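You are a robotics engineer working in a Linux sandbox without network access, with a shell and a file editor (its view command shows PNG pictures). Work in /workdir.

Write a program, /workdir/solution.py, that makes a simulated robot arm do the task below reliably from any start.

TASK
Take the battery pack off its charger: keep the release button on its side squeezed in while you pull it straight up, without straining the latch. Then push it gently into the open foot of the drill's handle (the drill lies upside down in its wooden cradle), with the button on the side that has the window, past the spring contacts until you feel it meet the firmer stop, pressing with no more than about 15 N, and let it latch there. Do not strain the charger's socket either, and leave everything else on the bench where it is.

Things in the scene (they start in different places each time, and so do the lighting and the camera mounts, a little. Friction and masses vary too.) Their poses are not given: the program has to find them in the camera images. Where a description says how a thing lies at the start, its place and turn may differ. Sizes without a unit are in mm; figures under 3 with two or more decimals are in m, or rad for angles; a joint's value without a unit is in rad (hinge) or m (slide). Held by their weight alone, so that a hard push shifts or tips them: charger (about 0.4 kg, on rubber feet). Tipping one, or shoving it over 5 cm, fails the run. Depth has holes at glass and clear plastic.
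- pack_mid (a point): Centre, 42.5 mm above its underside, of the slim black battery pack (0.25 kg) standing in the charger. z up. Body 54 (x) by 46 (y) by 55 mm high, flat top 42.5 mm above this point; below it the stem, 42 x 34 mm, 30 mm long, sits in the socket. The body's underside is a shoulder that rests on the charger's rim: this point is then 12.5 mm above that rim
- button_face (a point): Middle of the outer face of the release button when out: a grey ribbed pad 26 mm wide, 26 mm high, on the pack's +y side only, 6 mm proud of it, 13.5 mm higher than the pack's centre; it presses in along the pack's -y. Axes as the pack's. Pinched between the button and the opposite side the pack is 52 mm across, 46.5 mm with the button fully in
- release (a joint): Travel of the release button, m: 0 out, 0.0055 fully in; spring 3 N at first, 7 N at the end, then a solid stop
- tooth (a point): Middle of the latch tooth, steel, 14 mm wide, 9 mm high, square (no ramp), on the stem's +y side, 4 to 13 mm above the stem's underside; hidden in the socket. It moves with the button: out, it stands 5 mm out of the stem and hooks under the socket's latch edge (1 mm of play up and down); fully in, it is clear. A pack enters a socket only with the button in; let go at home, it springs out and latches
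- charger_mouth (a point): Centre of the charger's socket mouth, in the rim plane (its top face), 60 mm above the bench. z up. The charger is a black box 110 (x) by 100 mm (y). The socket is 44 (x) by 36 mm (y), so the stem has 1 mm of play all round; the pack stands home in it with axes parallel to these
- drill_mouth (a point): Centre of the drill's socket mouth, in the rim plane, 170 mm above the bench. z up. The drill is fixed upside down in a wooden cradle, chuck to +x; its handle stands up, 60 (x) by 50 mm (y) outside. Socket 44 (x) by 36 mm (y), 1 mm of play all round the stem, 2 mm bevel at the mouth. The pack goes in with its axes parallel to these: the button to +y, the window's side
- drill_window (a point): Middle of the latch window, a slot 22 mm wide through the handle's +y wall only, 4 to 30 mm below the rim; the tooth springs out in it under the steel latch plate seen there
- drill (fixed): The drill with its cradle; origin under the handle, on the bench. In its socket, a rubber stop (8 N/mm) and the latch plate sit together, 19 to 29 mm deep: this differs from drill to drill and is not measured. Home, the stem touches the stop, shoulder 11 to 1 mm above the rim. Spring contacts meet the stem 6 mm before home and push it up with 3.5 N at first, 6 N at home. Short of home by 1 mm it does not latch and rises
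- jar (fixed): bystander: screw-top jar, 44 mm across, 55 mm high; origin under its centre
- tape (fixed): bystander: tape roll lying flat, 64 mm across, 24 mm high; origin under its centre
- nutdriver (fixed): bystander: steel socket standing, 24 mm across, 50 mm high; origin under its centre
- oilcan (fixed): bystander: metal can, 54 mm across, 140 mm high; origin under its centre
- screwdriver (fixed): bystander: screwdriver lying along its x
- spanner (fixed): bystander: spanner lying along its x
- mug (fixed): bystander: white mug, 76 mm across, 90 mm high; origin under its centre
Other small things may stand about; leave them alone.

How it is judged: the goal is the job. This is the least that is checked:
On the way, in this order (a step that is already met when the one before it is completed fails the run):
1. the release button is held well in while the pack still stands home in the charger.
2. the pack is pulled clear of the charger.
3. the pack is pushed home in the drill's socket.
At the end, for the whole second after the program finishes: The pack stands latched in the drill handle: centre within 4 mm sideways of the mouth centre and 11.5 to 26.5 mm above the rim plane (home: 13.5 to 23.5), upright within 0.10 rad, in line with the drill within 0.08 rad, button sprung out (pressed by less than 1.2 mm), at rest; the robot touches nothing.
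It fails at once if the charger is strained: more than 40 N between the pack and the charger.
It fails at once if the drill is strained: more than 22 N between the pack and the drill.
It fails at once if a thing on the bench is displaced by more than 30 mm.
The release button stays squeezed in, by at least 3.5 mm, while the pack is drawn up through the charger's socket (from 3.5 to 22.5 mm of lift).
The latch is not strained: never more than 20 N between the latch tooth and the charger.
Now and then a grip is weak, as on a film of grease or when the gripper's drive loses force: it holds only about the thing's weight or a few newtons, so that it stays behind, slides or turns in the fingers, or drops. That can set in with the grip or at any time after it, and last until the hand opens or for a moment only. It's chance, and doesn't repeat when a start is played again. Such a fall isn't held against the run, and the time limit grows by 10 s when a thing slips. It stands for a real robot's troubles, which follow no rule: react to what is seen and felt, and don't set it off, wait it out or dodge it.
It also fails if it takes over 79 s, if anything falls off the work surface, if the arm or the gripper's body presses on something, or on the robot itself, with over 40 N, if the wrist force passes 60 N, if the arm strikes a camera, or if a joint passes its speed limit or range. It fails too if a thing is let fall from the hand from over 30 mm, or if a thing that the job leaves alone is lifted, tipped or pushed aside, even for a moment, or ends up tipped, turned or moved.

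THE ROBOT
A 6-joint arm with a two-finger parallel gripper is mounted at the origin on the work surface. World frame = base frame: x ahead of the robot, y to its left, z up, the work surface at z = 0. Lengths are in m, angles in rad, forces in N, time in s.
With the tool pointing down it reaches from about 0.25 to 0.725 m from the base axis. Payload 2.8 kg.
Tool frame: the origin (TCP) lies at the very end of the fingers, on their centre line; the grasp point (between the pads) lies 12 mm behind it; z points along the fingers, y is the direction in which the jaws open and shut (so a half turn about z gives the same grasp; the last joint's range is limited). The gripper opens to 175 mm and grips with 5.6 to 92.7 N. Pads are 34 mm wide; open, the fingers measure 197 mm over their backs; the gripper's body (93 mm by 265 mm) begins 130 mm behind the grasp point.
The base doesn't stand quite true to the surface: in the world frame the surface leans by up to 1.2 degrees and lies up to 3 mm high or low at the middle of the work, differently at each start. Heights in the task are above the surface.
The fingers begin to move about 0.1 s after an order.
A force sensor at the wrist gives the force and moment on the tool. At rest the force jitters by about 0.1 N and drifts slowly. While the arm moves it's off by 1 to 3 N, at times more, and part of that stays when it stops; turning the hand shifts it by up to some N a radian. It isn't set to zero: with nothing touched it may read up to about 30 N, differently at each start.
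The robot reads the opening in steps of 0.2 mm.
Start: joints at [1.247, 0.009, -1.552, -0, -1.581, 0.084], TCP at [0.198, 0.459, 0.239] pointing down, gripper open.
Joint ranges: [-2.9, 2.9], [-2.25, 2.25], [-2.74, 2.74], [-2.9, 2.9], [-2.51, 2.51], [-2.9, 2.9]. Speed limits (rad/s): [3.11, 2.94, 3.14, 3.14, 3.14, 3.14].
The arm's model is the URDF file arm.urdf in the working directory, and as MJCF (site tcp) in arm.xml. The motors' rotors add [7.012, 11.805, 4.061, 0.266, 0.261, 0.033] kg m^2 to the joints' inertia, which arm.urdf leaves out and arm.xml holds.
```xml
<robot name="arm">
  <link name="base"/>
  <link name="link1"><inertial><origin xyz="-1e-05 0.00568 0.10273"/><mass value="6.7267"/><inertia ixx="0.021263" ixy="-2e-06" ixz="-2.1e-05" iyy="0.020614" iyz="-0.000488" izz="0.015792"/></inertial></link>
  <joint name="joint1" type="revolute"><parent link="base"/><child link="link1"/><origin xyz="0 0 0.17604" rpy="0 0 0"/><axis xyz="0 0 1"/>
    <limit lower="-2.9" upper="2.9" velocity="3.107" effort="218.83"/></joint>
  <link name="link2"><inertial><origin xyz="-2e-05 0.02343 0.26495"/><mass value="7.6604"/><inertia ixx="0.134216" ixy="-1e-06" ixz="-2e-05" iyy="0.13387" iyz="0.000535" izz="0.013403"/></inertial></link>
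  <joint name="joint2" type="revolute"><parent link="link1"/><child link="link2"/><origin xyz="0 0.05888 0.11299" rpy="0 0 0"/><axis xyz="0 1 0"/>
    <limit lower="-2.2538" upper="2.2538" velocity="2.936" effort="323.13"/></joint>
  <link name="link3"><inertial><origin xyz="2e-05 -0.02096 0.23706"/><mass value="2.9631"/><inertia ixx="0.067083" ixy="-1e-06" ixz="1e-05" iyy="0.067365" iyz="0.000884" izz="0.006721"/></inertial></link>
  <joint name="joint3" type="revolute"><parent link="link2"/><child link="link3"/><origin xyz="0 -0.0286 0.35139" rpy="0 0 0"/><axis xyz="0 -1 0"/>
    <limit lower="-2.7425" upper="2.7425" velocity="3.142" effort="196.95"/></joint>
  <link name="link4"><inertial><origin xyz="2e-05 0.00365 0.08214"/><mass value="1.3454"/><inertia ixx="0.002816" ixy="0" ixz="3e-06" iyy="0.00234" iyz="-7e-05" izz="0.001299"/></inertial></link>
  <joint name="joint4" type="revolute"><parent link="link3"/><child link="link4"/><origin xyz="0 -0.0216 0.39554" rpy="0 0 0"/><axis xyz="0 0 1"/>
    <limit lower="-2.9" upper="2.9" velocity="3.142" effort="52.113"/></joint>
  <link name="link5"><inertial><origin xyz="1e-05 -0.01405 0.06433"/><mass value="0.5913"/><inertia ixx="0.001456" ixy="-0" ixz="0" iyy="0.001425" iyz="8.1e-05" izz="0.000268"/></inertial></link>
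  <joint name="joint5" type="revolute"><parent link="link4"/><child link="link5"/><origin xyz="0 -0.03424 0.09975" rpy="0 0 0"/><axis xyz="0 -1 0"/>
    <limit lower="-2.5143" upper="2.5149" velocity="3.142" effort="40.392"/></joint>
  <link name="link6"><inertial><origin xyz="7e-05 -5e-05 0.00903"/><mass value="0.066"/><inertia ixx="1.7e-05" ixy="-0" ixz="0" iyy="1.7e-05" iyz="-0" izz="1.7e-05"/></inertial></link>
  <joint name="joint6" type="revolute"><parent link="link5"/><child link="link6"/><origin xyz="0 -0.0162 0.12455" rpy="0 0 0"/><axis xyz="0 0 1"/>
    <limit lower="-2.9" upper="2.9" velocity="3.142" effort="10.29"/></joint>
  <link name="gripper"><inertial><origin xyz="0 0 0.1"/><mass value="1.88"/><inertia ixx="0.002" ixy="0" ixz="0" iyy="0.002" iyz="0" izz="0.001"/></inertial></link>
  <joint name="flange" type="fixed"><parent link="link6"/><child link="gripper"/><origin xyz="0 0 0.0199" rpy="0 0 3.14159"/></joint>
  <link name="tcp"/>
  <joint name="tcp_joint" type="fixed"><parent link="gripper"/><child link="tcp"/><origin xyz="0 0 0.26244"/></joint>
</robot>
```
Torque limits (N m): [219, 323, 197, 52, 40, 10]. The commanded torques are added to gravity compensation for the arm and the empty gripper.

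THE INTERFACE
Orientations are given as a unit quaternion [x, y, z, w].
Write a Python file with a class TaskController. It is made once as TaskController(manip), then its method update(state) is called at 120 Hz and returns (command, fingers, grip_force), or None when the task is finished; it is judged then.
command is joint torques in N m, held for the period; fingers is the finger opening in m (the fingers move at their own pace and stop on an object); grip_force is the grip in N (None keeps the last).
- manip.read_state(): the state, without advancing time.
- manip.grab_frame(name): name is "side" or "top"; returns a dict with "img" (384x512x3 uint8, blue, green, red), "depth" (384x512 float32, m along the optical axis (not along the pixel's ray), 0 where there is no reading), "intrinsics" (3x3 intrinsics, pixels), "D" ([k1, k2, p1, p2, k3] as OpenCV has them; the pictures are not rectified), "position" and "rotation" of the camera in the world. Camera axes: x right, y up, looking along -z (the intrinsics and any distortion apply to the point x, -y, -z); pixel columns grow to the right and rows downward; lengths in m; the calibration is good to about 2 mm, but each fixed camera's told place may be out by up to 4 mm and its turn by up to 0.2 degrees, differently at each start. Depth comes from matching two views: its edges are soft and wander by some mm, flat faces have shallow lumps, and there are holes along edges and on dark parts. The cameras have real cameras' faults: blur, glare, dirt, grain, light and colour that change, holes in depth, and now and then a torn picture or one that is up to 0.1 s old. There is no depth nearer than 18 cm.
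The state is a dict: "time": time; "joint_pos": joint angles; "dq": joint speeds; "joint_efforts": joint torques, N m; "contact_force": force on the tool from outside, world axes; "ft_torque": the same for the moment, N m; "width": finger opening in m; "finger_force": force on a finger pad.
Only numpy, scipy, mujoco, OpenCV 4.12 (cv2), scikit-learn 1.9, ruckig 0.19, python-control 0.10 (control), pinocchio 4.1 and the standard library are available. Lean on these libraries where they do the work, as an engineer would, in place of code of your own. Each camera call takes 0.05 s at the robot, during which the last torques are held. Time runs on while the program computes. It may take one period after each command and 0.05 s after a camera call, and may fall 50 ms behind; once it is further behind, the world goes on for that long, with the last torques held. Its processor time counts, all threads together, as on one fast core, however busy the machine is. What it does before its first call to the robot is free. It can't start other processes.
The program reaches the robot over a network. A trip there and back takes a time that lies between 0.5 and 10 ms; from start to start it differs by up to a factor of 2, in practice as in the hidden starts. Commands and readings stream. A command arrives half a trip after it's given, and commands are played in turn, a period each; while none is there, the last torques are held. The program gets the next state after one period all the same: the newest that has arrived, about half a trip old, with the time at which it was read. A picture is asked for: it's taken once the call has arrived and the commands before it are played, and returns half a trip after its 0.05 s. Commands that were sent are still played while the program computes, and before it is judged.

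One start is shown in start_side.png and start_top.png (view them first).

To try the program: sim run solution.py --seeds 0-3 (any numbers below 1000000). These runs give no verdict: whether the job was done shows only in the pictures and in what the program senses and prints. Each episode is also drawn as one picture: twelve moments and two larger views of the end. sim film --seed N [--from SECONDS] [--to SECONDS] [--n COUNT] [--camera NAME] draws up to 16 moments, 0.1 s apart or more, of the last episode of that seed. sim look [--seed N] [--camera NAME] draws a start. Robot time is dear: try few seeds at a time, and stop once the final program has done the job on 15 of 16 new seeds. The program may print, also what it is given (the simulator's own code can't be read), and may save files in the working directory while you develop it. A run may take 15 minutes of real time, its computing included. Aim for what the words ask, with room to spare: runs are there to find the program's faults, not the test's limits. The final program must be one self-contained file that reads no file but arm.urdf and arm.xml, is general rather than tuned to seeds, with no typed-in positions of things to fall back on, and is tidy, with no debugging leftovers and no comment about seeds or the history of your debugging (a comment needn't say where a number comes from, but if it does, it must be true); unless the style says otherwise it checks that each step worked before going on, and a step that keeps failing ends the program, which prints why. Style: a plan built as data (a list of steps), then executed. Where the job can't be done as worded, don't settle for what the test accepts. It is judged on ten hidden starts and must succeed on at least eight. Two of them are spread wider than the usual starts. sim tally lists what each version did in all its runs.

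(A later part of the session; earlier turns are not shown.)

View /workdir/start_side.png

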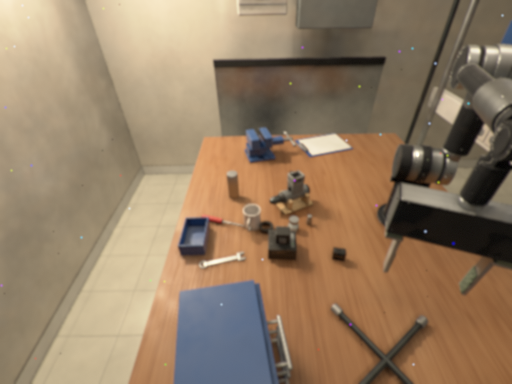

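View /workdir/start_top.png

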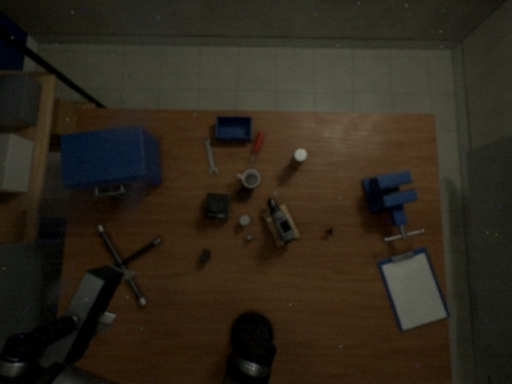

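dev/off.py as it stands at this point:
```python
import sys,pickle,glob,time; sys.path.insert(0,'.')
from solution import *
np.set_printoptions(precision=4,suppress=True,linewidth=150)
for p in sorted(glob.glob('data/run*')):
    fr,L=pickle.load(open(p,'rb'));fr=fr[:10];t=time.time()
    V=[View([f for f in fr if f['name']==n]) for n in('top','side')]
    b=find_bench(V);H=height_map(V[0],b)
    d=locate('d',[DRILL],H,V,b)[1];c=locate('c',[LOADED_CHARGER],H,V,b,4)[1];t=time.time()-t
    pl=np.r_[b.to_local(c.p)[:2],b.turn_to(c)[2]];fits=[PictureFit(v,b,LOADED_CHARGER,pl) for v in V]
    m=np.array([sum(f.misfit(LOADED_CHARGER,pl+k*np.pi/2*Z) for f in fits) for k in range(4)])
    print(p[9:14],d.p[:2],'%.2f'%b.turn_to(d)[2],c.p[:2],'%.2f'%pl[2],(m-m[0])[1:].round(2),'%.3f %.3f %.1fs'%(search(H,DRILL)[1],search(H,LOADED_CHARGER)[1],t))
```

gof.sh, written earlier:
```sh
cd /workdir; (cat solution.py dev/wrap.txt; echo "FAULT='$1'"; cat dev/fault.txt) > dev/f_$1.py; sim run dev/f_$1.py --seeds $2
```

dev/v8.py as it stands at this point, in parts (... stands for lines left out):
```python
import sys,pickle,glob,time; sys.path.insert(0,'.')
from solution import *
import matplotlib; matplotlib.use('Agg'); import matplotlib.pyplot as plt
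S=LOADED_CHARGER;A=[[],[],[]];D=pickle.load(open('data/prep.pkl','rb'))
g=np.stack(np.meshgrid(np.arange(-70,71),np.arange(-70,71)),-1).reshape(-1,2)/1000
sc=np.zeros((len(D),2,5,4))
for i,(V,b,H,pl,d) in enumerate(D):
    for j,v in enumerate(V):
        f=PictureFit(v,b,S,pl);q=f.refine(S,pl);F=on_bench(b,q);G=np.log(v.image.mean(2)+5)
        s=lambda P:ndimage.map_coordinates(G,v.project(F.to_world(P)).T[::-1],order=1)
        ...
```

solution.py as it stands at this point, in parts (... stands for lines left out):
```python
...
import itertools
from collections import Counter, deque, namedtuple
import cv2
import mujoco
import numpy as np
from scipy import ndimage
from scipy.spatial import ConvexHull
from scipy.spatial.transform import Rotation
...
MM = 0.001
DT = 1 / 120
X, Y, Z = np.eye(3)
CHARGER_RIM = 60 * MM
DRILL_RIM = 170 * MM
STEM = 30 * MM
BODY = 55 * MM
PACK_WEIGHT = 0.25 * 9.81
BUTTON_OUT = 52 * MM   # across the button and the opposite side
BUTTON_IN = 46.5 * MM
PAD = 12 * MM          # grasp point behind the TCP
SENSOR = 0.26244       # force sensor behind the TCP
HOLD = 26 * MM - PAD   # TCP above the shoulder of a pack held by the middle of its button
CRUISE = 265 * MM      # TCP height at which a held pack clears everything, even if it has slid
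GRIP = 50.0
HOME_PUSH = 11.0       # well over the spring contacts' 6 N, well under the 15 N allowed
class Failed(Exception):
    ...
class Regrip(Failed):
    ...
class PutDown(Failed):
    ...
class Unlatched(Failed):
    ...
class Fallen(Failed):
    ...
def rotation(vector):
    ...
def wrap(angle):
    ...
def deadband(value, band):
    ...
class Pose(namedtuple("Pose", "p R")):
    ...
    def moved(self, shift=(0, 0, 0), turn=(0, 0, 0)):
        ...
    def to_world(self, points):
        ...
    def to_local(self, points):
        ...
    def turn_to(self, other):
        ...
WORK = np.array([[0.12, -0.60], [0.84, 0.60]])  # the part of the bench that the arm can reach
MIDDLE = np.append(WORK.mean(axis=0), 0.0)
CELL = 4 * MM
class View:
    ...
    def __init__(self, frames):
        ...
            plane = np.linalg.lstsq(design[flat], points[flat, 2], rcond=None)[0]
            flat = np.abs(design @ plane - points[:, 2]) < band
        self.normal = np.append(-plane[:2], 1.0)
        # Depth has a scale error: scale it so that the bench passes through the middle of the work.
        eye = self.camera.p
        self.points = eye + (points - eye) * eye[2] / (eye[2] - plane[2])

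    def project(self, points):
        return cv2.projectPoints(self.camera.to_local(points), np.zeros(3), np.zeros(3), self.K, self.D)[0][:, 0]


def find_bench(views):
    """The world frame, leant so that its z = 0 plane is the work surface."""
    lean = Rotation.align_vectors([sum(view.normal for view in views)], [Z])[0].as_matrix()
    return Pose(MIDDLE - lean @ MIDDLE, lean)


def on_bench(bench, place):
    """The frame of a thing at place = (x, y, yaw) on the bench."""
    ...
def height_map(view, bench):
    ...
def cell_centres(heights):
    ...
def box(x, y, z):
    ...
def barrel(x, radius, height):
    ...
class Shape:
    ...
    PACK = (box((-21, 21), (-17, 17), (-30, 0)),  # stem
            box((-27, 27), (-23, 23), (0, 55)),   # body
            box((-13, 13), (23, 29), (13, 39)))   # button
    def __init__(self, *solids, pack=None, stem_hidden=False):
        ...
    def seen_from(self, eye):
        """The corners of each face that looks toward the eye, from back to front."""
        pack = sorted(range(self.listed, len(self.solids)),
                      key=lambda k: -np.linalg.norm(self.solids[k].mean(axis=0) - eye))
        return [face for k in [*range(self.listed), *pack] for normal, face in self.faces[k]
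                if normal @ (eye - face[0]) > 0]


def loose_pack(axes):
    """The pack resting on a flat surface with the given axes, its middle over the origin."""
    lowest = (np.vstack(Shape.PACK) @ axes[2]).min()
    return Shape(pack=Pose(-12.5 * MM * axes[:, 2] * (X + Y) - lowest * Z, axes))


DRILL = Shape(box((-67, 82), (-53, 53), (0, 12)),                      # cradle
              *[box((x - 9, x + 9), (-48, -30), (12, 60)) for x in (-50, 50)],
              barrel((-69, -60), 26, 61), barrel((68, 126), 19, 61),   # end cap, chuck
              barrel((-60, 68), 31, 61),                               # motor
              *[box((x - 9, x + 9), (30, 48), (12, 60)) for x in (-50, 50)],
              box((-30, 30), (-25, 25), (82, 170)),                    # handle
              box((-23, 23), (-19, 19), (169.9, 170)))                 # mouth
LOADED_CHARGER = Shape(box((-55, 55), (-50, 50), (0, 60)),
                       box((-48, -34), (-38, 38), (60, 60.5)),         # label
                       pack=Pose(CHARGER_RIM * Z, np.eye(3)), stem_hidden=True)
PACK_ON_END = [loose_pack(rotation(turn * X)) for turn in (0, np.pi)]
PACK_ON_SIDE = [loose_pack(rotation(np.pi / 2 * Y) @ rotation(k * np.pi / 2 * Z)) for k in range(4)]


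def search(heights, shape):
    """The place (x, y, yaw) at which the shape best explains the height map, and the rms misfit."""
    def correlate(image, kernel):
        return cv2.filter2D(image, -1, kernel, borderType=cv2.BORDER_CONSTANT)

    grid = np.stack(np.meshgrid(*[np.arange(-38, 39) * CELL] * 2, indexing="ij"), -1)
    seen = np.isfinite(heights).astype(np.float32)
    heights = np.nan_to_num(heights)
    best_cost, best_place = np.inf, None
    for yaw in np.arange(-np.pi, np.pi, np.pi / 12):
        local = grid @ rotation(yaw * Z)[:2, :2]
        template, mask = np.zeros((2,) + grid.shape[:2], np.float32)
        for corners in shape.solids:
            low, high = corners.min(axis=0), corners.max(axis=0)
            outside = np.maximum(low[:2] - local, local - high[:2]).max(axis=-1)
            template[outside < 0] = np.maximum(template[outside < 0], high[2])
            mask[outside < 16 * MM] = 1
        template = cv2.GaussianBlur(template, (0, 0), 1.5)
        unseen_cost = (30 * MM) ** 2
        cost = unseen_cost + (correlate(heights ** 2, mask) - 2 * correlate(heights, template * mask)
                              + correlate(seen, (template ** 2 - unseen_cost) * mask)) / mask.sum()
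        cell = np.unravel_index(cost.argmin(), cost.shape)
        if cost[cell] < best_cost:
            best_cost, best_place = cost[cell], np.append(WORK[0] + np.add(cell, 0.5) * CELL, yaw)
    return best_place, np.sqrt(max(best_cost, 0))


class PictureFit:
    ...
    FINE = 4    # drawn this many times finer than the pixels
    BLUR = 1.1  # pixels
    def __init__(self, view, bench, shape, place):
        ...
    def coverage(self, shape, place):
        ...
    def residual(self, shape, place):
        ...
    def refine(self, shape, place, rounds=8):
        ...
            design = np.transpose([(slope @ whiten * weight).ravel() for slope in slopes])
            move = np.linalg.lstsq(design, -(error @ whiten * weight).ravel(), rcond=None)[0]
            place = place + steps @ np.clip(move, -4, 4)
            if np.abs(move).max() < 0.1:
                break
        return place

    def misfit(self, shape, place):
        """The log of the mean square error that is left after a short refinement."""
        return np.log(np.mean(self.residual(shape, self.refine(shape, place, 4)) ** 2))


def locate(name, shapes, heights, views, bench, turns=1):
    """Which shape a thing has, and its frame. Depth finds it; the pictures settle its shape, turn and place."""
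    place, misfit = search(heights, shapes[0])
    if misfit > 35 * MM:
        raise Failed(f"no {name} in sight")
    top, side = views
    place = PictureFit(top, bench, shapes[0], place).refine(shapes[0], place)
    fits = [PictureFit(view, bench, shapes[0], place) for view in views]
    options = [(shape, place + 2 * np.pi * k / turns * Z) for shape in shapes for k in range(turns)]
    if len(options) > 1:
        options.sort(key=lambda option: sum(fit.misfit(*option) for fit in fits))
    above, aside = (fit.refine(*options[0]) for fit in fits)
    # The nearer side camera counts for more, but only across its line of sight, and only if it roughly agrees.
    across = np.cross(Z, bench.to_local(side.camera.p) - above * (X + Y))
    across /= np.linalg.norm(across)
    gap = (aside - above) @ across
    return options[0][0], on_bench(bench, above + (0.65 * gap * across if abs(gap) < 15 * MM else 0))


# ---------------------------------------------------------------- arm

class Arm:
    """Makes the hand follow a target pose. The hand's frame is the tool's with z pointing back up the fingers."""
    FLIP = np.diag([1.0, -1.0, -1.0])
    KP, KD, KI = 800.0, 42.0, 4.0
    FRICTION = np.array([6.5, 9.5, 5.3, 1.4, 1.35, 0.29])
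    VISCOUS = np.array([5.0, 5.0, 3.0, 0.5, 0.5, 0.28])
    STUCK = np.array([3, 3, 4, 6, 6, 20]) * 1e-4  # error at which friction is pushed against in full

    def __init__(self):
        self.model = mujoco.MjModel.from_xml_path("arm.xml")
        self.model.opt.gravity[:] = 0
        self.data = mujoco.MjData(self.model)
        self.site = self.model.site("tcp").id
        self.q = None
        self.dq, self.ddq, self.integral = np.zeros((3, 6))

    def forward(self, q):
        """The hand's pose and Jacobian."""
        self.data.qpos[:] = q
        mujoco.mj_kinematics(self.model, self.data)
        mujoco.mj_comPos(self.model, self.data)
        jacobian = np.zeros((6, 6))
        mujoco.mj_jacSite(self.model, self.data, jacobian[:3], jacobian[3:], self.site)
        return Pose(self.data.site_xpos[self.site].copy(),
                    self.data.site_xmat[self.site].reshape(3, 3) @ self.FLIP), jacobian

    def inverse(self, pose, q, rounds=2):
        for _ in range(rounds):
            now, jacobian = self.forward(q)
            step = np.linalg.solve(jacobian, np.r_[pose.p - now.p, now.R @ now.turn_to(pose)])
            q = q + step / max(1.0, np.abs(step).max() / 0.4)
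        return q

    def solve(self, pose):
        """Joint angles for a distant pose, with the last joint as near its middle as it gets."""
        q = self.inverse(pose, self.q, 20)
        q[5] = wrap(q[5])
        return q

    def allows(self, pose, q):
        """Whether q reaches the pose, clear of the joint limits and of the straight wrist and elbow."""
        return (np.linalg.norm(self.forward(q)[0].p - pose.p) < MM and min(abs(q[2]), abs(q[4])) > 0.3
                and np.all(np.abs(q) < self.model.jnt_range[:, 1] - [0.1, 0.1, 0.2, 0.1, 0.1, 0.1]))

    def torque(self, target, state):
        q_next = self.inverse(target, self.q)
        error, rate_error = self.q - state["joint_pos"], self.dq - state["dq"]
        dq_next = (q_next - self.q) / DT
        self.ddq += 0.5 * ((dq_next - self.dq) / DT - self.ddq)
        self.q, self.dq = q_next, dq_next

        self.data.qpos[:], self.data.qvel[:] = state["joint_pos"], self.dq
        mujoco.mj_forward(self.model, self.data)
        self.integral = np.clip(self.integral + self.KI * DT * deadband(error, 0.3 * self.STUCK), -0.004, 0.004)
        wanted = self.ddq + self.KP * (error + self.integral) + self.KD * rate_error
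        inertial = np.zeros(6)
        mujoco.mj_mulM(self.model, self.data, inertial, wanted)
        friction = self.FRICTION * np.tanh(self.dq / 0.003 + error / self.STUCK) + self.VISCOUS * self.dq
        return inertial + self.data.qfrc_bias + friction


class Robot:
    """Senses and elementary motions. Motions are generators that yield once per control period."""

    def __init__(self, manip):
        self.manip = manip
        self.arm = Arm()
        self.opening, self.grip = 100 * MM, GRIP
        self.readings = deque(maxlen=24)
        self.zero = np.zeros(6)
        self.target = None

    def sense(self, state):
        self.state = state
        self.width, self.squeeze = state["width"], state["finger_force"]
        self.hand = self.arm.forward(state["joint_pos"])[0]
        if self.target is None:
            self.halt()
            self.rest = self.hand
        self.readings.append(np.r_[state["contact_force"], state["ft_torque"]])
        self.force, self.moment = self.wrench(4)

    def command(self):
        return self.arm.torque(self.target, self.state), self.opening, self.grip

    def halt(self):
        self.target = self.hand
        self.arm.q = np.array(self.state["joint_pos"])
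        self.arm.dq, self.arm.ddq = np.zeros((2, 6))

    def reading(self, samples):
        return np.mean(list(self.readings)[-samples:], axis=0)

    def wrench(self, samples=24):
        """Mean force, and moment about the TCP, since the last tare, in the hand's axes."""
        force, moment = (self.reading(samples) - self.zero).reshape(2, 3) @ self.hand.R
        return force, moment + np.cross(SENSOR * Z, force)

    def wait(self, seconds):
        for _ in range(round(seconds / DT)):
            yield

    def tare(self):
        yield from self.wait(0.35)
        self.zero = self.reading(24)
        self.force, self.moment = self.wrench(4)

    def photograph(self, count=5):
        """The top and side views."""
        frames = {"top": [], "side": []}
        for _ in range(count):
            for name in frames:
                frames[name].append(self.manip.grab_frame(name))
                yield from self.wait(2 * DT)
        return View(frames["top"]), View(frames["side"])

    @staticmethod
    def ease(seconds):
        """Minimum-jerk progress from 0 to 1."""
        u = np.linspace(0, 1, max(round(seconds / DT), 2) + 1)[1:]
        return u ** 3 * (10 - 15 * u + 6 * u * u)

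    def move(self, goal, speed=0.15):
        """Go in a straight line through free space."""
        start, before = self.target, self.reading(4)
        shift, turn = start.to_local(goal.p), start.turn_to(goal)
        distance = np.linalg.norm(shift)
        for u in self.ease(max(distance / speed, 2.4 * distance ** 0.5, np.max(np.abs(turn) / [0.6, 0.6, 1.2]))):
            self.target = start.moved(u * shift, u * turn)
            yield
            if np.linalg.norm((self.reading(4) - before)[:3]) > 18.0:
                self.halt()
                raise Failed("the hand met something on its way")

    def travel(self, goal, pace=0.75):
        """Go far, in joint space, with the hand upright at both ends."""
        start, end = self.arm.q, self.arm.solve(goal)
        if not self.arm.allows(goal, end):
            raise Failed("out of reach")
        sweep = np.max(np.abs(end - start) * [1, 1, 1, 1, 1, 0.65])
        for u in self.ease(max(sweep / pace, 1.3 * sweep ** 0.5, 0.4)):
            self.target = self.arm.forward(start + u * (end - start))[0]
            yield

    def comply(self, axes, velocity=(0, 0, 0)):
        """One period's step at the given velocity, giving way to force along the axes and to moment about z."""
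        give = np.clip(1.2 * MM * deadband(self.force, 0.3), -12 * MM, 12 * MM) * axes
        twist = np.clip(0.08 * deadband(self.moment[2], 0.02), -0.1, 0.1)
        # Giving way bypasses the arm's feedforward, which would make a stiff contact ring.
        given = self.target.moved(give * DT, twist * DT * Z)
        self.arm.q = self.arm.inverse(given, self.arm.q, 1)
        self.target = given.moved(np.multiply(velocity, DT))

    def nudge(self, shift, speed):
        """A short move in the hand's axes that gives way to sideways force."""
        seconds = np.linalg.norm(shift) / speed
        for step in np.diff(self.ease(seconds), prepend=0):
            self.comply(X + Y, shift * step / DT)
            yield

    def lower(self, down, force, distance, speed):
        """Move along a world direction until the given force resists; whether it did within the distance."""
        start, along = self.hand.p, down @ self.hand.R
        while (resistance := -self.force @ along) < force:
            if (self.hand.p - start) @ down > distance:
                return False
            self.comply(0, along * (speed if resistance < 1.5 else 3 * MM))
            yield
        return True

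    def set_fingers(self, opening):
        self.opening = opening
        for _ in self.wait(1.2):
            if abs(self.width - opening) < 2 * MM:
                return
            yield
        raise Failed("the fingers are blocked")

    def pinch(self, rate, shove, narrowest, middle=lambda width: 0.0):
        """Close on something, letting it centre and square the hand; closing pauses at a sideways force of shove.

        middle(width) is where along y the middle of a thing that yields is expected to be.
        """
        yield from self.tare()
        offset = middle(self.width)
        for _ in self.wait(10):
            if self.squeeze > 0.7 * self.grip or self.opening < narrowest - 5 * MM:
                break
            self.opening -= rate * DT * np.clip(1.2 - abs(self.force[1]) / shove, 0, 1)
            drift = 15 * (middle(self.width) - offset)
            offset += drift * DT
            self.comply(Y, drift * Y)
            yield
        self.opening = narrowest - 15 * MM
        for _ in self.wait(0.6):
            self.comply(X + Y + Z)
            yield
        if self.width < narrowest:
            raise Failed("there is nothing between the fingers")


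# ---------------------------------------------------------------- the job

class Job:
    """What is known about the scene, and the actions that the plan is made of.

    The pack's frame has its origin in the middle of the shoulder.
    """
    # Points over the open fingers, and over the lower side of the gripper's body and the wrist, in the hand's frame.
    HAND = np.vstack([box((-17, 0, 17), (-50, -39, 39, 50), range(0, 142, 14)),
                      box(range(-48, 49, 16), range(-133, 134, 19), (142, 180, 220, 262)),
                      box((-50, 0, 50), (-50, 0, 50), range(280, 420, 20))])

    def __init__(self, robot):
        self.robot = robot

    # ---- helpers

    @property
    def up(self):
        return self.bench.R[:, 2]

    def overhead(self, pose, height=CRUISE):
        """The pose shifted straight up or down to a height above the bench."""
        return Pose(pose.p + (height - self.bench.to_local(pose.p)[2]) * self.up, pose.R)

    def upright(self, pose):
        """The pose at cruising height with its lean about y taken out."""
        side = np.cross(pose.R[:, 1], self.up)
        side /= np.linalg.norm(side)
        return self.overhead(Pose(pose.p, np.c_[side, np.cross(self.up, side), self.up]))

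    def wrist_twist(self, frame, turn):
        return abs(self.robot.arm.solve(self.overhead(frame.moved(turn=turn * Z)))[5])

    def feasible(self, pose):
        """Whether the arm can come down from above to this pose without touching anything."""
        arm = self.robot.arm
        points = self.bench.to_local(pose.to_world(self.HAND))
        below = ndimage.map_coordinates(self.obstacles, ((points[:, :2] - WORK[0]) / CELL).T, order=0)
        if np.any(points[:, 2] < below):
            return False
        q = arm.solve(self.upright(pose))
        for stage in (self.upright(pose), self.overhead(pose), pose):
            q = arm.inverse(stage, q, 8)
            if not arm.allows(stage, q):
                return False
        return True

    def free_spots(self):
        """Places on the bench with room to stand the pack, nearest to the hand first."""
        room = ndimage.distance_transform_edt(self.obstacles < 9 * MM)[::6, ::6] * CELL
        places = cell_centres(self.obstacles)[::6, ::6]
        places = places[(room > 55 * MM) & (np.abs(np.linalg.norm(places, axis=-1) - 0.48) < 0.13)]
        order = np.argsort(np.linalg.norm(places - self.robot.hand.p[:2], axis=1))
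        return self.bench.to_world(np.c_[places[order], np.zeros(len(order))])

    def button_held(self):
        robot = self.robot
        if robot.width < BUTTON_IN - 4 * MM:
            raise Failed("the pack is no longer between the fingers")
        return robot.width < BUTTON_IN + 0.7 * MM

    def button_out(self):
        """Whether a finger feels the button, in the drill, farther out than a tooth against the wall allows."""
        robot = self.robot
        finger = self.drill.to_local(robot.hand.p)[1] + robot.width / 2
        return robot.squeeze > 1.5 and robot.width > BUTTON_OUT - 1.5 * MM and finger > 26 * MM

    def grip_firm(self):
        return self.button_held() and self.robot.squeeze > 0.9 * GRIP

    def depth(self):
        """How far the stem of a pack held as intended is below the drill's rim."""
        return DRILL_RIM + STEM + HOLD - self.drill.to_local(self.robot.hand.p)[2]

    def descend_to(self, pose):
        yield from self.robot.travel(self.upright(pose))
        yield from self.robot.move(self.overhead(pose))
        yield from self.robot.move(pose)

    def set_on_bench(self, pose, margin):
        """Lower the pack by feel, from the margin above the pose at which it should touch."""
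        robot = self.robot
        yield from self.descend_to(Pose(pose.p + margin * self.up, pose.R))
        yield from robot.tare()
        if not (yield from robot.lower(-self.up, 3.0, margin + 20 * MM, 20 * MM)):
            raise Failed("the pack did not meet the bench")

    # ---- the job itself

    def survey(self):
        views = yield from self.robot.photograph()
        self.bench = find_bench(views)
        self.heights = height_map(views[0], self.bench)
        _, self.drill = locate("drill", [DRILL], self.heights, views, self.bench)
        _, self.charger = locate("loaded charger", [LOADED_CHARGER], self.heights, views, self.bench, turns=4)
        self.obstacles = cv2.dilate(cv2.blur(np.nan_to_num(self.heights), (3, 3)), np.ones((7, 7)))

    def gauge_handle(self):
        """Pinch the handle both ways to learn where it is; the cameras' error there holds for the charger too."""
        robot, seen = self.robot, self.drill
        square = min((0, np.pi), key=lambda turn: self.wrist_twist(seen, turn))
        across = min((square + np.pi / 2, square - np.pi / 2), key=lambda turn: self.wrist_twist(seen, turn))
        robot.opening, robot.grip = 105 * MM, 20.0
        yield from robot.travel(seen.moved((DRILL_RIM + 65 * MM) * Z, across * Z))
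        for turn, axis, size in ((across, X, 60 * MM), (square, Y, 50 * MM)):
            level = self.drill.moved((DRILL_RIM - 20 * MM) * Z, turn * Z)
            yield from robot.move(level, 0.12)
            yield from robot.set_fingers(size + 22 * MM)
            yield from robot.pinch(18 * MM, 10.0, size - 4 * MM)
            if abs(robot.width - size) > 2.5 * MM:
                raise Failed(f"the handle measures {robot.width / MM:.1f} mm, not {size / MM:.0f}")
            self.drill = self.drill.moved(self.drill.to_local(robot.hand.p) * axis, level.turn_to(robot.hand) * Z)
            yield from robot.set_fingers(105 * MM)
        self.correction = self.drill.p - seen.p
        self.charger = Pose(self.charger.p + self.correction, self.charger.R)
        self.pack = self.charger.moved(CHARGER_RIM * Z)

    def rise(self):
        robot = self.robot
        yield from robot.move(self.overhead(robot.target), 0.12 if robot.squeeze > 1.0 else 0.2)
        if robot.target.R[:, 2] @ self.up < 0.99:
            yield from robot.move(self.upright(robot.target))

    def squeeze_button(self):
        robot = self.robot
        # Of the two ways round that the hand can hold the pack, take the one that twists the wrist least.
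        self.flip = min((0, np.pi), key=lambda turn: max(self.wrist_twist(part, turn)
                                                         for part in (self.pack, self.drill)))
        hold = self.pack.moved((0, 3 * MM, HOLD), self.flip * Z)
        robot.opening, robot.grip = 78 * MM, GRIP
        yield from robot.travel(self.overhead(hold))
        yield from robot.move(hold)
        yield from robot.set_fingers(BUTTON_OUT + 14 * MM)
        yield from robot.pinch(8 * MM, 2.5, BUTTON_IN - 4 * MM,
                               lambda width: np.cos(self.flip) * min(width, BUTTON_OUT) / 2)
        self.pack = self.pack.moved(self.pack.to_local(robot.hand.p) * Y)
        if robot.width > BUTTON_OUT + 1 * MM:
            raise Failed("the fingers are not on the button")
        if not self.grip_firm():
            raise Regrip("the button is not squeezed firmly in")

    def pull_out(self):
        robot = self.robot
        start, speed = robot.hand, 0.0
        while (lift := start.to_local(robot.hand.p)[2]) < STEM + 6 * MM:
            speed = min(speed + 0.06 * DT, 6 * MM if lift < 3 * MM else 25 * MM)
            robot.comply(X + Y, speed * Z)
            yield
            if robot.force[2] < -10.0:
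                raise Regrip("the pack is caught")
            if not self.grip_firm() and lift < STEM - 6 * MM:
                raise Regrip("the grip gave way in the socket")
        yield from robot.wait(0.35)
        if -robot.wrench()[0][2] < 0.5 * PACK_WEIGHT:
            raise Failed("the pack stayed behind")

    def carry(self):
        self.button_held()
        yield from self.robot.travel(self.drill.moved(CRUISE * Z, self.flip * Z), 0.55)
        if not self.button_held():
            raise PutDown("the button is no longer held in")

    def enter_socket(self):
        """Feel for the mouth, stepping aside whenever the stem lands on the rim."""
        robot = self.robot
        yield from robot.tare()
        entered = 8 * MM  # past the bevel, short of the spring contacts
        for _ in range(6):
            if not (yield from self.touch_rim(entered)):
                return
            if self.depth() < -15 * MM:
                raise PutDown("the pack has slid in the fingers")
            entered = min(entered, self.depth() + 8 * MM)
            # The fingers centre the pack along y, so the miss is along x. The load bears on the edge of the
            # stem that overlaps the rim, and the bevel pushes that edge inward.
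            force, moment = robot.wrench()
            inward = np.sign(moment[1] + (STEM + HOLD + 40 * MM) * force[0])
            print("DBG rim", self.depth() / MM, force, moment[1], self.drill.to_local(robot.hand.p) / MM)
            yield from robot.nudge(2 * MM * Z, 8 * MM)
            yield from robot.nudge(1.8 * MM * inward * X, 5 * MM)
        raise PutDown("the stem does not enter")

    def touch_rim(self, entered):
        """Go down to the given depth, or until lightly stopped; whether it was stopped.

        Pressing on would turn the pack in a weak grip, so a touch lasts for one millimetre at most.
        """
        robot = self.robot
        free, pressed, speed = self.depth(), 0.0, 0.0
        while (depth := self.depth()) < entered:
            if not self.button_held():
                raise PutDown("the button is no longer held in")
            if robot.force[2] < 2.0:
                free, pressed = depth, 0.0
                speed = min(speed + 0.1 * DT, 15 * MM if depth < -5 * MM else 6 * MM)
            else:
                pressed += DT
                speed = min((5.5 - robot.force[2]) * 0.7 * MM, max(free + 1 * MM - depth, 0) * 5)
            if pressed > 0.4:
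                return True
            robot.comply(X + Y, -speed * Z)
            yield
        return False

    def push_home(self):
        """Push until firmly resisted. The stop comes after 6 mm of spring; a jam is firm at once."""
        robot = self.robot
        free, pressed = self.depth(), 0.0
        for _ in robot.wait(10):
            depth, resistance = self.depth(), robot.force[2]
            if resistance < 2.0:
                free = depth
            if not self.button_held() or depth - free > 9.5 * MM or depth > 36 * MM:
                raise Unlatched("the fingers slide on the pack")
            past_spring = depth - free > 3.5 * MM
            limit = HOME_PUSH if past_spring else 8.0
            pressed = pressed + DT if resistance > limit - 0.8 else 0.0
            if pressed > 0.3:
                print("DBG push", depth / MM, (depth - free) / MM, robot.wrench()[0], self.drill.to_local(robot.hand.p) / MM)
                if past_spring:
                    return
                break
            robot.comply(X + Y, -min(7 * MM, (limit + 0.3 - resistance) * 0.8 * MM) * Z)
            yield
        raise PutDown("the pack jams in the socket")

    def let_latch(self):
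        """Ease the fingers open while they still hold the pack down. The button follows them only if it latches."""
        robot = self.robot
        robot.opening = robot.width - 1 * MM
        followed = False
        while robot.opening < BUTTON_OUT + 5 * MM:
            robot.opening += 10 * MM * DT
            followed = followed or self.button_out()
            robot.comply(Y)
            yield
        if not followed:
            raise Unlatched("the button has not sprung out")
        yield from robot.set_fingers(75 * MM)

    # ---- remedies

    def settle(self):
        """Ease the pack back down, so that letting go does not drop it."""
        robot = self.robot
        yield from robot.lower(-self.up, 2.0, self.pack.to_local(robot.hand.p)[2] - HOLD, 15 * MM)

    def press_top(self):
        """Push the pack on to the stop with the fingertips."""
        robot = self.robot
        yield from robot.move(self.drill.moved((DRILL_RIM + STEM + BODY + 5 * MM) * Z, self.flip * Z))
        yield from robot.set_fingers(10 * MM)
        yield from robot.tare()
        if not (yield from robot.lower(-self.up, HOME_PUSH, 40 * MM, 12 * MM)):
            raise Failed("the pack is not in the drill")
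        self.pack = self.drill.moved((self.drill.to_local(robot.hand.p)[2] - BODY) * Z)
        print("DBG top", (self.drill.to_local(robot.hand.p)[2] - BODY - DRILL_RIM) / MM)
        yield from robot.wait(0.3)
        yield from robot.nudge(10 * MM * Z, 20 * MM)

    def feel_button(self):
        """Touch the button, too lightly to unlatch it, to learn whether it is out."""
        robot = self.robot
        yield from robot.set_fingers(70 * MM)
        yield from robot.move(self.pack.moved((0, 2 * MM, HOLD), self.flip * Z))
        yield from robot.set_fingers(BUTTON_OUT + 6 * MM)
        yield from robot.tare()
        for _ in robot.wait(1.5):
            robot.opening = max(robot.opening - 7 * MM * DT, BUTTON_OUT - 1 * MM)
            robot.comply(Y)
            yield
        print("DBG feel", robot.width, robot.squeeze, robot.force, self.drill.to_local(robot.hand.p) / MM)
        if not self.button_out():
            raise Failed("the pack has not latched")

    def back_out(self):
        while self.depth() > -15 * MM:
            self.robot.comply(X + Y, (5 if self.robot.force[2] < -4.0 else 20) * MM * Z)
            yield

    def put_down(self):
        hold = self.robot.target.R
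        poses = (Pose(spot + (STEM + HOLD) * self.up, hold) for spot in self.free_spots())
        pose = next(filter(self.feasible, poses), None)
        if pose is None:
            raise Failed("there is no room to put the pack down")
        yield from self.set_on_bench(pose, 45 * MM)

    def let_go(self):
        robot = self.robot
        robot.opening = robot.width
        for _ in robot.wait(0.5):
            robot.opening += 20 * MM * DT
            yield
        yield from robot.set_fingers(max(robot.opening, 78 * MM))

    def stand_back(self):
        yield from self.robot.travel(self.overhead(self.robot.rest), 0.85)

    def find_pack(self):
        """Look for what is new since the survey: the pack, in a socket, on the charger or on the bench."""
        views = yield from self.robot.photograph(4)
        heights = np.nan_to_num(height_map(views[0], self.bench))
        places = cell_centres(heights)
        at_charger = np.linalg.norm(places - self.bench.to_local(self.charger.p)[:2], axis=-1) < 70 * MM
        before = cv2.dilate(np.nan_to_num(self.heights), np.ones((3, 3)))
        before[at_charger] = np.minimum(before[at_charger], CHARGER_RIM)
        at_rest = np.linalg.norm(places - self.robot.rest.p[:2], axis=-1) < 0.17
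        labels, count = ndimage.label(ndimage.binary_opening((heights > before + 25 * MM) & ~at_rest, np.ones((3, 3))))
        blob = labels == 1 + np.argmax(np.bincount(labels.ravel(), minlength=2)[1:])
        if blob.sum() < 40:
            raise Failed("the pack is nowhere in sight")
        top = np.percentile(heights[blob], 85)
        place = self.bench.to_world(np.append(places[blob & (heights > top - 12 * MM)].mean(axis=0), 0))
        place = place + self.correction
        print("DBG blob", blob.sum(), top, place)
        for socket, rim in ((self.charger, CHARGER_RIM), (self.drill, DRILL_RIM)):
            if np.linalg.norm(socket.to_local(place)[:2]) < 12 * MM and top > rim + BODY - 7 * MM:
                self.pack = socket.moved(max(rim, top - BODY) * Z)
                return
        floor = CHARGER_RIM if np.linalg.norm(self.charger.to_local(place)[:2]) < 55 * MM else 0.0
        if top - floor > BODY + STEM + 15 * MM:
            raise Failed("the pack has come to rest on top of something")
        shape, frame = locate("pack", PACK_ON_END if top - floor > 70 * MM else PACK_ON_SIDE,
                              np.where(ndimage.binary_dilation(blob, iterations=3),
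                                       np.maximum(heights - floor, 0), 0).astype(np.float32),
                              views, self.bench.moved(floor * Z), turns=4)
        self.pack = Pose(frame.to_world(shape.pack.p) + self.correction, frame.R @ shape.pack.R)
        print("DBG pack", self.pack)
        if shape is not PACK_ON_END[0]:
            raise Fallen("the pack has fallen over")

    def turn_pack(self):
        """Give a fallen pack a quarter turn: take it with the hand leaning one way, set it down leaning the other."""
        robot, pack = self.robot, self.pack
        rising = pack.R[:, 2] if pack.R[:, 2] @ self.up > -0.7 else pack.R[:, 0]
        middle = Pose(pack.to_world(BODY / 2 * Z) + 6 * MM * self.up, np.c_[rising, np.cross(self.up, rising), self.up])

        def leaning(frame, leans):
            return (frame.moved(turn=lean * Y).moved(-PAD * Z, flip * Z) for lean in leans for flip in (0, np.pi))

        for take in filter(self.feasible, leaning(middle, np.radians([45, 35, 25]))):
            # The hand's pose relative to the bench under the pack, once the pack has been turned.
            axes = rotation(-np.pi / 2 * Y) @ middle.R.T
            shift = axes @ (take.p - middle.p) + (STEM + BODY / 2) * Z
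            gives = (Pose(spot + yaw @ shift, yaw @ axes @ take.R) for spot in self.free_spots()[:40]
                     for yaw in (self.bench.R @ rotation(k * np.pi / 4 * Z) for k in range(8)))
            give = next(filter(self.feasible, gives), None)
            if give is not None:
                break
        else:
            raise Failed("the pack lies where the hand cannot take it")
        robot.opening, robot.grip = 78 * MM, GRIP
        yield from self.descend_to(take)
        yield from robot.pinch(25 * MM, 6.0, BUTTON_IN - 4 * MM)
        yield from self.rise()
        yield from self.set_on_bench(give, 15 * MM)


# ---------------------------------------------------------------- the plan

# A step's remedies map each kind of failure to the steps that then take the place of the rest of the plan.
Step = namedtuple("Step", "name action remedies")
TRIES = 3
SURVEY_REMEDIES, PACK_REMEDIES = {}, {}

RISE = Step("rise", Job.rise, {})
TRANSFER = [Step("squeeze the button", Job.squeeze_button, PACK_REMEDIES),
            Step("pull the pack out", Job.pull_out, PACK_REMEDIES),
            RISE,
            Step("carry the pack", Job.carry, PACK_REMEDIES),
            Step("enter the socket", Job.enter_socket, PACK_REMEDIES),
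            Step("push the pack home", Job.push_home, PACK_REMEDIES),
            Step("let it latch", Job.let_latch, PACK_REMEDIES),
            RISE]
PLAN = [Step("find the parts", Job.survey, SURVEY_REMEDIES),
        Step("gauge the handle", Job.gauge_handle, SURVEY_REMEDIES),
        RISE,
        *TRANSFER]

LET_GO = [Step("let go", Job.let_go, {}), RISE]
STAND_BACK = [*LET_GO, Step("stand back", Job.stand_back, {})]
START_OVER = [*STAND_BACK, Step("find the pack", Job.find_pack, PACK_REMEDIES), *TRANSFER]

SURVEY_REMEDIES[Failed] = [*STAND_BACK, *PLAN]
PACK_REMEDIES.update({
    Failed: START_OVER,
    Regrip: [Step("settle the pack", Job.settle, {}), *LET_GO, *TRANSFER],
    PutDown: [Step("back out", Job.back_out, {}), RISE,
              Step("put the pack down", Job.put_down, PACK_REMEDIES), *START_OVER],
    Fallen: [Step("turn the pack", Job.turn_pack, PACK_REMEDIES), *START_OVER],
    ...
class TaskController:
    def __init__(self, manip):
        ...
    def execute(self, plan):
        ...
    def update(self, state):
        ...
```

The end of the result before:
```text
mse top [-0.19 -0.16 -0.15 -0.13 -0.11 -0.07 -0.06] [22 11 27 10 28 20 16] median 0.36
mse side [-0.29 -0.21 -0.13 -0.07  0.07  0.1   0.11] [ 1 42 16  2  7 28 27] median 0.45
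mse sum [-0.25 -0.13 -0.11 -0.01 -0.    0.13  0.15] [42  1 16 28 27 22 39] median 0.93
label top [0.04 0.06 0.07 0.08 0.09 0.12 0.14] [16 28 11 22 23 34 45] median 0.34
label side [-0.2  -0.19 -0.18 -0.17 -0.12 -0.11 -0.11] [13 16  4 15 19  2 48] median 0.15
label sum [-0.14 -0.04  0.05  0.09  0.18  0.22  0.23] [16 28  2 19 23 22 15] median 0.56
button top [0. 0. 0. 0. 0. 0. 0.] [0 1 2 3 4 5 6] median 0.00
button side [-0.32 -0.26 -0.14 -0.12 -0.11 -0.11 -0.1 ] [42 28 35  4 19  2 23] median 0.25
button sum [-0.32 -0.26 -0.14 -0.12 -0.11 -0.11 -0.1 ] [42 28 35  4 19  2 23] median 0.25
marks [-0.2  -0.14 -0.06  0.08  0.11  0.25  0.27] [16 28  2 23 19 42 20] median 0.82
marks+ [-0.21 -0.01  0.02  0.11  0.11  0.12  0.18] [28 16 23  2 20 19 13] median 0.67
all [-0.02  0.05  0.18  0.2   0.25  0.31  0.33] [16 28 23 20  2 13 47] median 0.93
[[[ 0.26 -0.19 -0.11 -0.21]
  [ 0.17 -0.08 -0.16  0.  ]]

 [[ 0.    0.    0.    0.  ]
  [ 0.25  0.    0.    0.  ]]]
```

```bash
cd /workdir; python - <<'E'
s=open('solution.py').read()
def rep(a,b):
    global s
    assert s.count(a)==1,(a,s.count(a))
    s=s.replace(a,b)
rep('''    def project(self, points):
        return cv2.projectPoints(self.camera.to_local(points), np.zeros(3), np.zeros(3), self.K, self.D)[0][:, 0]
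''','''    def project(self, points):
        return cv2.projectPoints(self.camera.to_local(points), np.zeros(3), np.zeros(3), self.K, self.D)[0][:, 0]

    def brightness(self, points):
        """The log of the picture's brightness at points in the world."""
        return np.log(5 + ndimage.map_coordinates(self.image.mean(axis=2), self.project(points).T[::-1], order=1))
''')
a=s.index('def loose_pack'); b=s.index('DRILL = Shape')
s=s[:a]+'''def loose_pack(axes, floor):
    """The pack with the given axes, resting at the height of the floor with its middle over the origin."""
    lowest = (np.vstack(Shape.PACK) @ axes[2]).min()
    return Shape(pack=Pose((STEM - BODY) / 2 * axes[:, 2] * (X + Y) + (floor - lowest) * Z, axes))


'''+s[b:]
a=s.index('PACK_ON_END ='); b=s.index('def search')
s=s[:a]+'''ON_END = [rotation(turn * X) for turn in (0, np.pi)]
ON_SIDE = [rotation(np.pi / 2 * Y) @ rotation(k * np.pi / 2 * Z) for k in range(4)]


def label_contrast(view, charger):
    """How much the charger's label outshines the black on both sides of it; it shows which way the button faces."""
    outer, label, inner = (view.brightness(charger.to_world(box((x,), range(-32, 33, 4), (60,))))
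                           for x in (-52, -41, -30))
    return np.median(label - np.maximum(outer, inner))


'''+s[b:]
a=s.index('    def misfit'); b=s.index('# ---------------------------------------------------------------- arm')
s=s[:a]+'''    def misfit(self, shape, place):
        return np.log(np.mean(self.residual(shape, place) ** 2))


def locate(name, shapes, heights, views, bench, turns=1, mark=lambda view, frame: 0.0):
    """The frames that a thing may have, each with its shape, likeliest first.

    Depth finds the thing. The pictures settle its place and rank its shapes and turns, helped by a mark on top.
    """
    place, misfit = search(heights, shapes[0])
    if misfit > 40 * MM:
        raise Failed(f"no {name} in sight")
    top, side = views
    place = PictureFit(top, bench, shapes[0], place).refine(shapes[0], place)
    fits = [PictureFit(view, bench, shapes[0], place) for view in views]
    across = np.cross(Z, bench.to_local(side.camera.p) - place * (X + Y))
    across /= np.linalg.norm(across)
    options = []
    for shape, k in itertools.product(shapes, range(turns)):
        above, aside = places = [fit.refine(shape, place + 2 * np.pi * k / turns * Z, 5) for fit in fits]
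        score = mark(top, on_bench(bench, above)) - 0.15 * sum(fit.misfit(shape, p) for fit, p in zip(fits, places))
        # The nearer side camera counts for more, but only across its line of sight, and only if it roughly agrees.
        gap = (aside - above) @ across
        options.append((score, on_bench(bench, above + (0.65 * gap * across if abs(gap) < 15 * MM else 0)), shape))
    return [option[1:] for option in sorted(options, key=lambda option: -option[0])]


'''+s[b:]
rep('''        self.target = None

''','''        self.target = None
        self.coasting = False

''')
rep('''        return self.arm.torque(self.target, self.state), self.opening, self.grip
''','''        return np.zeros(6) if self.coasting else self.arm.torque(self.target, self.state), self.opening, self.grip
''')
rep('''    def photograph(self''','''    def coast(self):
        """Leave the standing arm to its friction: zero torque is safe to hold while the program is busy."""
        self.coasting = True
        yield
        self.coasting = False
        self.halt()

    def photograph(self''')
rep('''                frames[name].append(self.manip.grab_frame(name))
                yield from self.wait(2 * DT)
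''','''                yield from self.coast()
                frames[name].append(self.manip.grab_frame(name))
''')
rep('''        frames = {"top": [], "side": []}
''','''        frames = {"top": [], "side": []}
        yield from self.wait(0.15)
''')
rep('''        start, along = self.hand.p, down @ self.hand.R
''','''        start, along, pace = self.hand.p, down @ self.hand.R, 0.0
''')
rep('''            self.comply(0, along * (speed if resistance < 1.5 else 3 * MM))
''','''            pace = min(pace + 0.05 * DT, speed if resistance < 1.5 else 3 * MM)
            self.comply(0, pace * along)
''')
rep('''        _, self.drill = locate("drill", [DRILL], self.heights, views, self.bench)
        _, self.charger = locate("loaded charger", [LOADED_CHARGER], self.heights, views, self.bench, turns=4)
        self.obstacles = cv2.dilate(cv2.blur(np.nan_to_num(self.heights), (3, 3)), np.ones((7, 7)))
''','''        options = locate("loaded charger", [LOADED_CHARGER], self.heights, views, self.bench, 4, label_contrast)
        self.charger = options[0][0]
        self.keep_second_guess(options)
        elsewhere = np.where(self.near(self.charger, 75 * MM), 0, self.heights)
        self.drill = locate("drill", [DRILL], elsewhere, views, self.bench)[0][0]
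        self.map_obstacles(self.heights)
''')
rep('''    def feasible(self''','''    def near(self, frame, radius):
        """Which cells of a height map lie within the radius of the frame."""
        return np.linalg.norm(cell_centres(self.heights) - self.bench.to_local(frame.p)[:2], axis=-1) < radius

    def map_obstacles(self, heights):
        self.obstacles = cv2.dilate(cv2.blur(np.nan_to_num(heights), (3, 3)), np.ones((7, 7)))

    def keep_second_guess(self, options):
        """Remember the likelier quarter turn, in case the fingers find no button where it was seen."""
        turns = (options[0][0].turn_to(frame)[2] for frame, _ in options)
        self.second_guess = next(np.sign(turn) * np.pi / 2 for turn in turns if abs(np.sin(turn)) > 0.7)

    def feasible(self''')
a=s.index("        yield from robot.set_fingers(BUTTON_OUT + 14 * MM)"); b=s.index("        if not self.grip_firm():\n            raise Regrip(\"the button is not sq")
s=s[:a]+'''        # A pack that the first pinch leaves cocked between the pads squares up in a second, centred one.
        for gap in (14 * MM, 3 * MM):
            yield from robot.set_fingers(BUTTON_OUT + gap)
            yield from robot.pinch(8 * MM, 2.5, BUTTON_IN - 4 * MM,
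                                   lambda width: np.cos(self.flip) * min(width, BUTTON_OUT) / 2)
            if not BUTTON_IN < robot.width < BUTTON_OUT:
                break
            robot.opening = BUTTON_OUT + 3 * MM
            yield from robot.nudge(3 * MM * np.cos(self.flip) * Y, 8 * MM)
        self.pack = self.pack.moved(self.pack.to_local(robot.hand.p) * Y)
        if robot.width > BUTTON_OUT + 1 * MM:
            self.pack = self.pack.moved(turn=self.second_guess * Z)
            raise Regrip("the fingers are not on the button")
'''+s[b:]
rep('''self.pack.to_local(robot.hand.p)[2] - HOLD, 15 * MM)''','''self.pack.to_local(robot.hand.p)[2] - HOLD - MM, 10 * MM)''')
rep('''        hold = self.robot.target.R
''','''        yield from self.robot.wait(0.15)
        yield from self.robot.coast()
        hold = self.robot.target.R
''')
a=s.index("    def find_pack"); b=s.index("    def turn_pack")
s=s[:a]+'''    def find_pack(self):
        """Look for what has risen since the survey: the pack, in a socket or loose."""
        views = yield from self.robot.photograph(4)
        heights = np.nan_to_num(height_map(views[0], self.bench))
        before = np.nan_to_num(self.heights)
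        before = np.where(self.near(self.charger, 70 * MM), np.minimum(before, CHARGER_RIM), before)
        risen = (heights > cv2.dilate(before, np.ones((3, 3))) + 25 * MM) & ~self.near(self.robot.rest, 0.17)
        labels, _ = ndimage.label(ndimage.binary_opening(risen, np.ones((3, 3))))
        blob = labels == 1 + np.argmax(np.bincount(labels.ravel(), minlength=2)[1:])
        if blob.sum() < 40:
            raise Failed("the pack is nowhere in sight")
        surroundings = ndimage.binary_dilation(blob, iterations=3)
        self.map_obstacles(np.where(surroundings, before, heights))

        top = np.percentile(heights[blob], 85)
        crown = cell_centres(heights)[blob & (heights > top - 12 * MM)].mean(axis=0)
        crown = self.bench.to_world(np.append(crown, top)) + self.correction
        print("DBG blob", blob.sum(), top, crown, np.percentile(before[blob], 90))
        for socket, rim in ((self.charger, CHARGER_RIM), (self.drill, DRILL_RIM)):
            if np.linalg.norm(socket.to_local(crown)[:2]) < 12 * MM and top > rim + BODY - 7 * MM:
                self.pack = socket.moved(max(rim, top - BODY) * Z)
                return

        floor = np.percentile(before[blob], 90)
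        floor = floor if floor > 10 * MM else 0.0
        shapes = [loose_pack(axes, floor) for axes in (ON_END if top - floor > 70 * MM else ON_SIDE)]
        options = locate("pack", shapes, np.where(surroundings, heights, 0), views, self.bench, 4)
        self.keep_second_guess(options)
        frame, shape = options[0]
        self.pack = Pose(frame.to_world(shape.pack.p) + self.correction, frame.R @ shape.pack.R)
        print("DBG pack", self.pack)
        if self.pack.R[:, 2] @ self.up < 0.7:
            raise Fallen("the pack has fallen over")

'''+s[b:]
rep('''    Fallen: [Step("turn the pack", Job.turn_pack, PACK_REMEDIES)''','''    Fallen: [Step("turn the pack", Job.turn_pack, {Failed: START_OVER})''')
s=s.replace('{Failed: START_OVER})','PACK_REMEDIES)')
open('solution.py','w').write(s)
w=open('dev/wrap.txt').read()
open('dev/wrap.txt','w').write(w)
E
cat > dev/off.py <<'E'
import sys,pickle,glob,time; sys.path.insert(0,'.')
from solution import *
bad=0;T=[]
for i,(V,b,H,pl,d) in enumerate(pickle.load(open('data/prep.pkl','rb'))):
    t=time.time();o=locate('c',[LOADED_CHARGER],H,V,b,4,label_contrast);D=locate('d',[DRILL],H,V,b)[0][0];T.append(time.time()-t)
    if abs(b.turn_to(o[0][0])[2]-pl[2])>.1 or abs(b.turn_to(D)[2]-d[2])>.05: bad+=1;print(i,b.turn_to(o[0][0])[2],pl[2],b.turn_to(D)[2],d[2])
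print('bad',bad,max(T))
E
OMP_NUM_THREADS=1 python dev/off.py; bash dev/gof.sh regrip 12;  bash dev/gof.sh drop70 6
```

```text
bad 0 0.8125078678131104
seed 12: ran (49.15 s, 1.27 s of it while the program computed)
  peaks (forces smoothed over 0.04 s; joint_speed as a share of its limit): {'wrist_N': 13.34, 'joint_speed': 0.72}
  printed:
    0.0 find the parts | 0.8 gauge the handle | 11.0 rise | 11.8 squeeze the button | 19.5 pull the pack out | 'pull the pack out' failed: injected. Next: 'settle the pack'.
    20.6 settle the pack | 21.9 let go | 22.7 rise | 23.7 squeeze the button | 29.6 pull the pack out | 32.0 rise | 33.3 carry the pack | 34.8 enter the socket | DBG rim 2.4708585735733757 [-1.268   0.7951  4.6242] -0.11757736008793374 [ -0.8982   0.0975 211.5291]
    41.8 push the pack home | DBG push 23.50822070441541 6.690424194558397 [ 0.0302  0.5961 11.3283] [ -3.3071   0.2362 190.4918]
    45.3 let it latch | 46.8 rise | The pack is latched in the drill.
    log 64958
seed 12 drawn, picture: /workdir/pics/film_59_12.png
1 run
seed 6: ran (34.84 s, 3.19 s of it while the program computed)
  peaks (forces smoothed over 0.04 s; joint_speed as a share of its limit): {'wrist_N': 8.68, 'joint_speed': 0.71}
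  printed:
    0.0 find the parts | 0.8 gauge the handle | 11.7 rise | 12.5 squeeze the button | 19.5 pull the pack out | 21.8 rise | 23.1 carry the pack | 'carry the pack' failed: the pack is no longer between the fingers. Next: 'let go'.
    24.6 let go | 25.4 rise | 25.4 stand back | 27.2 find the pack | DBG blob 252 0.06248476 [ 0.4402 -0.0643  0.0628] 0.0064004585
    DBG pack Pose(p=array([ 0.4234, -0.0389,  0.0276]), R=array([[-0.0123,  0.7715,  0.6361],
           [ 0.002 ,  0.6362, -0.7715],
           [-0.9999, -0.0082, -0.0094]]))
    'find the pack' failed: the pack has fallen over. Next: 'turn the pack'.
    'turn the pack' failed: the pack lies where the hand cannot take it. Next: 'let go'.
    27.8 let go | 29.1 rise | 29.2 stand back | 29.6 find the pack | DBG blob 258 0.06311251 [ 0.4398 -0.0629  0.0635] 0.0060474365
    DBG pack Pose(p=array([ 0.4233, -0.0385,  0.0276]), R=array([[-0.0123,  0.7687,  0.6395],
           [ 0.002 ,  0.6396, -0.7687],
           [-0.9999, -0.0082, -0.0095]]))
    'find the pack' failed: the pack has fallen over. Next: 'turn the pack'.
    'turn the pack' failed: the pack lies where the hand cannot take it. Next: 'let go'.
    30.2 let go | 31.5 rise | 31.5 stand back | 31.9 find the pack | DBG blob 243 0.06080846 [ 0.4359 -0.0593  0.0612] 0.005479298
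    DBG pack Pose(p=array([ 0.4232, -0.0389,  0.0276]), R=array([[-0.0123,  0.8152,  0.579 ],
           [ 0.002 ,  0.5791, -0.8153],
           [-0.9999, -0.0089, -0.0088]]))
    Giving up at 'find the pack': the pack has fallen over.
    log 18766
seed 6 drawn, picture: /workdir/pics/film_60_6.png
1 run
```

View /workdir/pics/film_60_6.png

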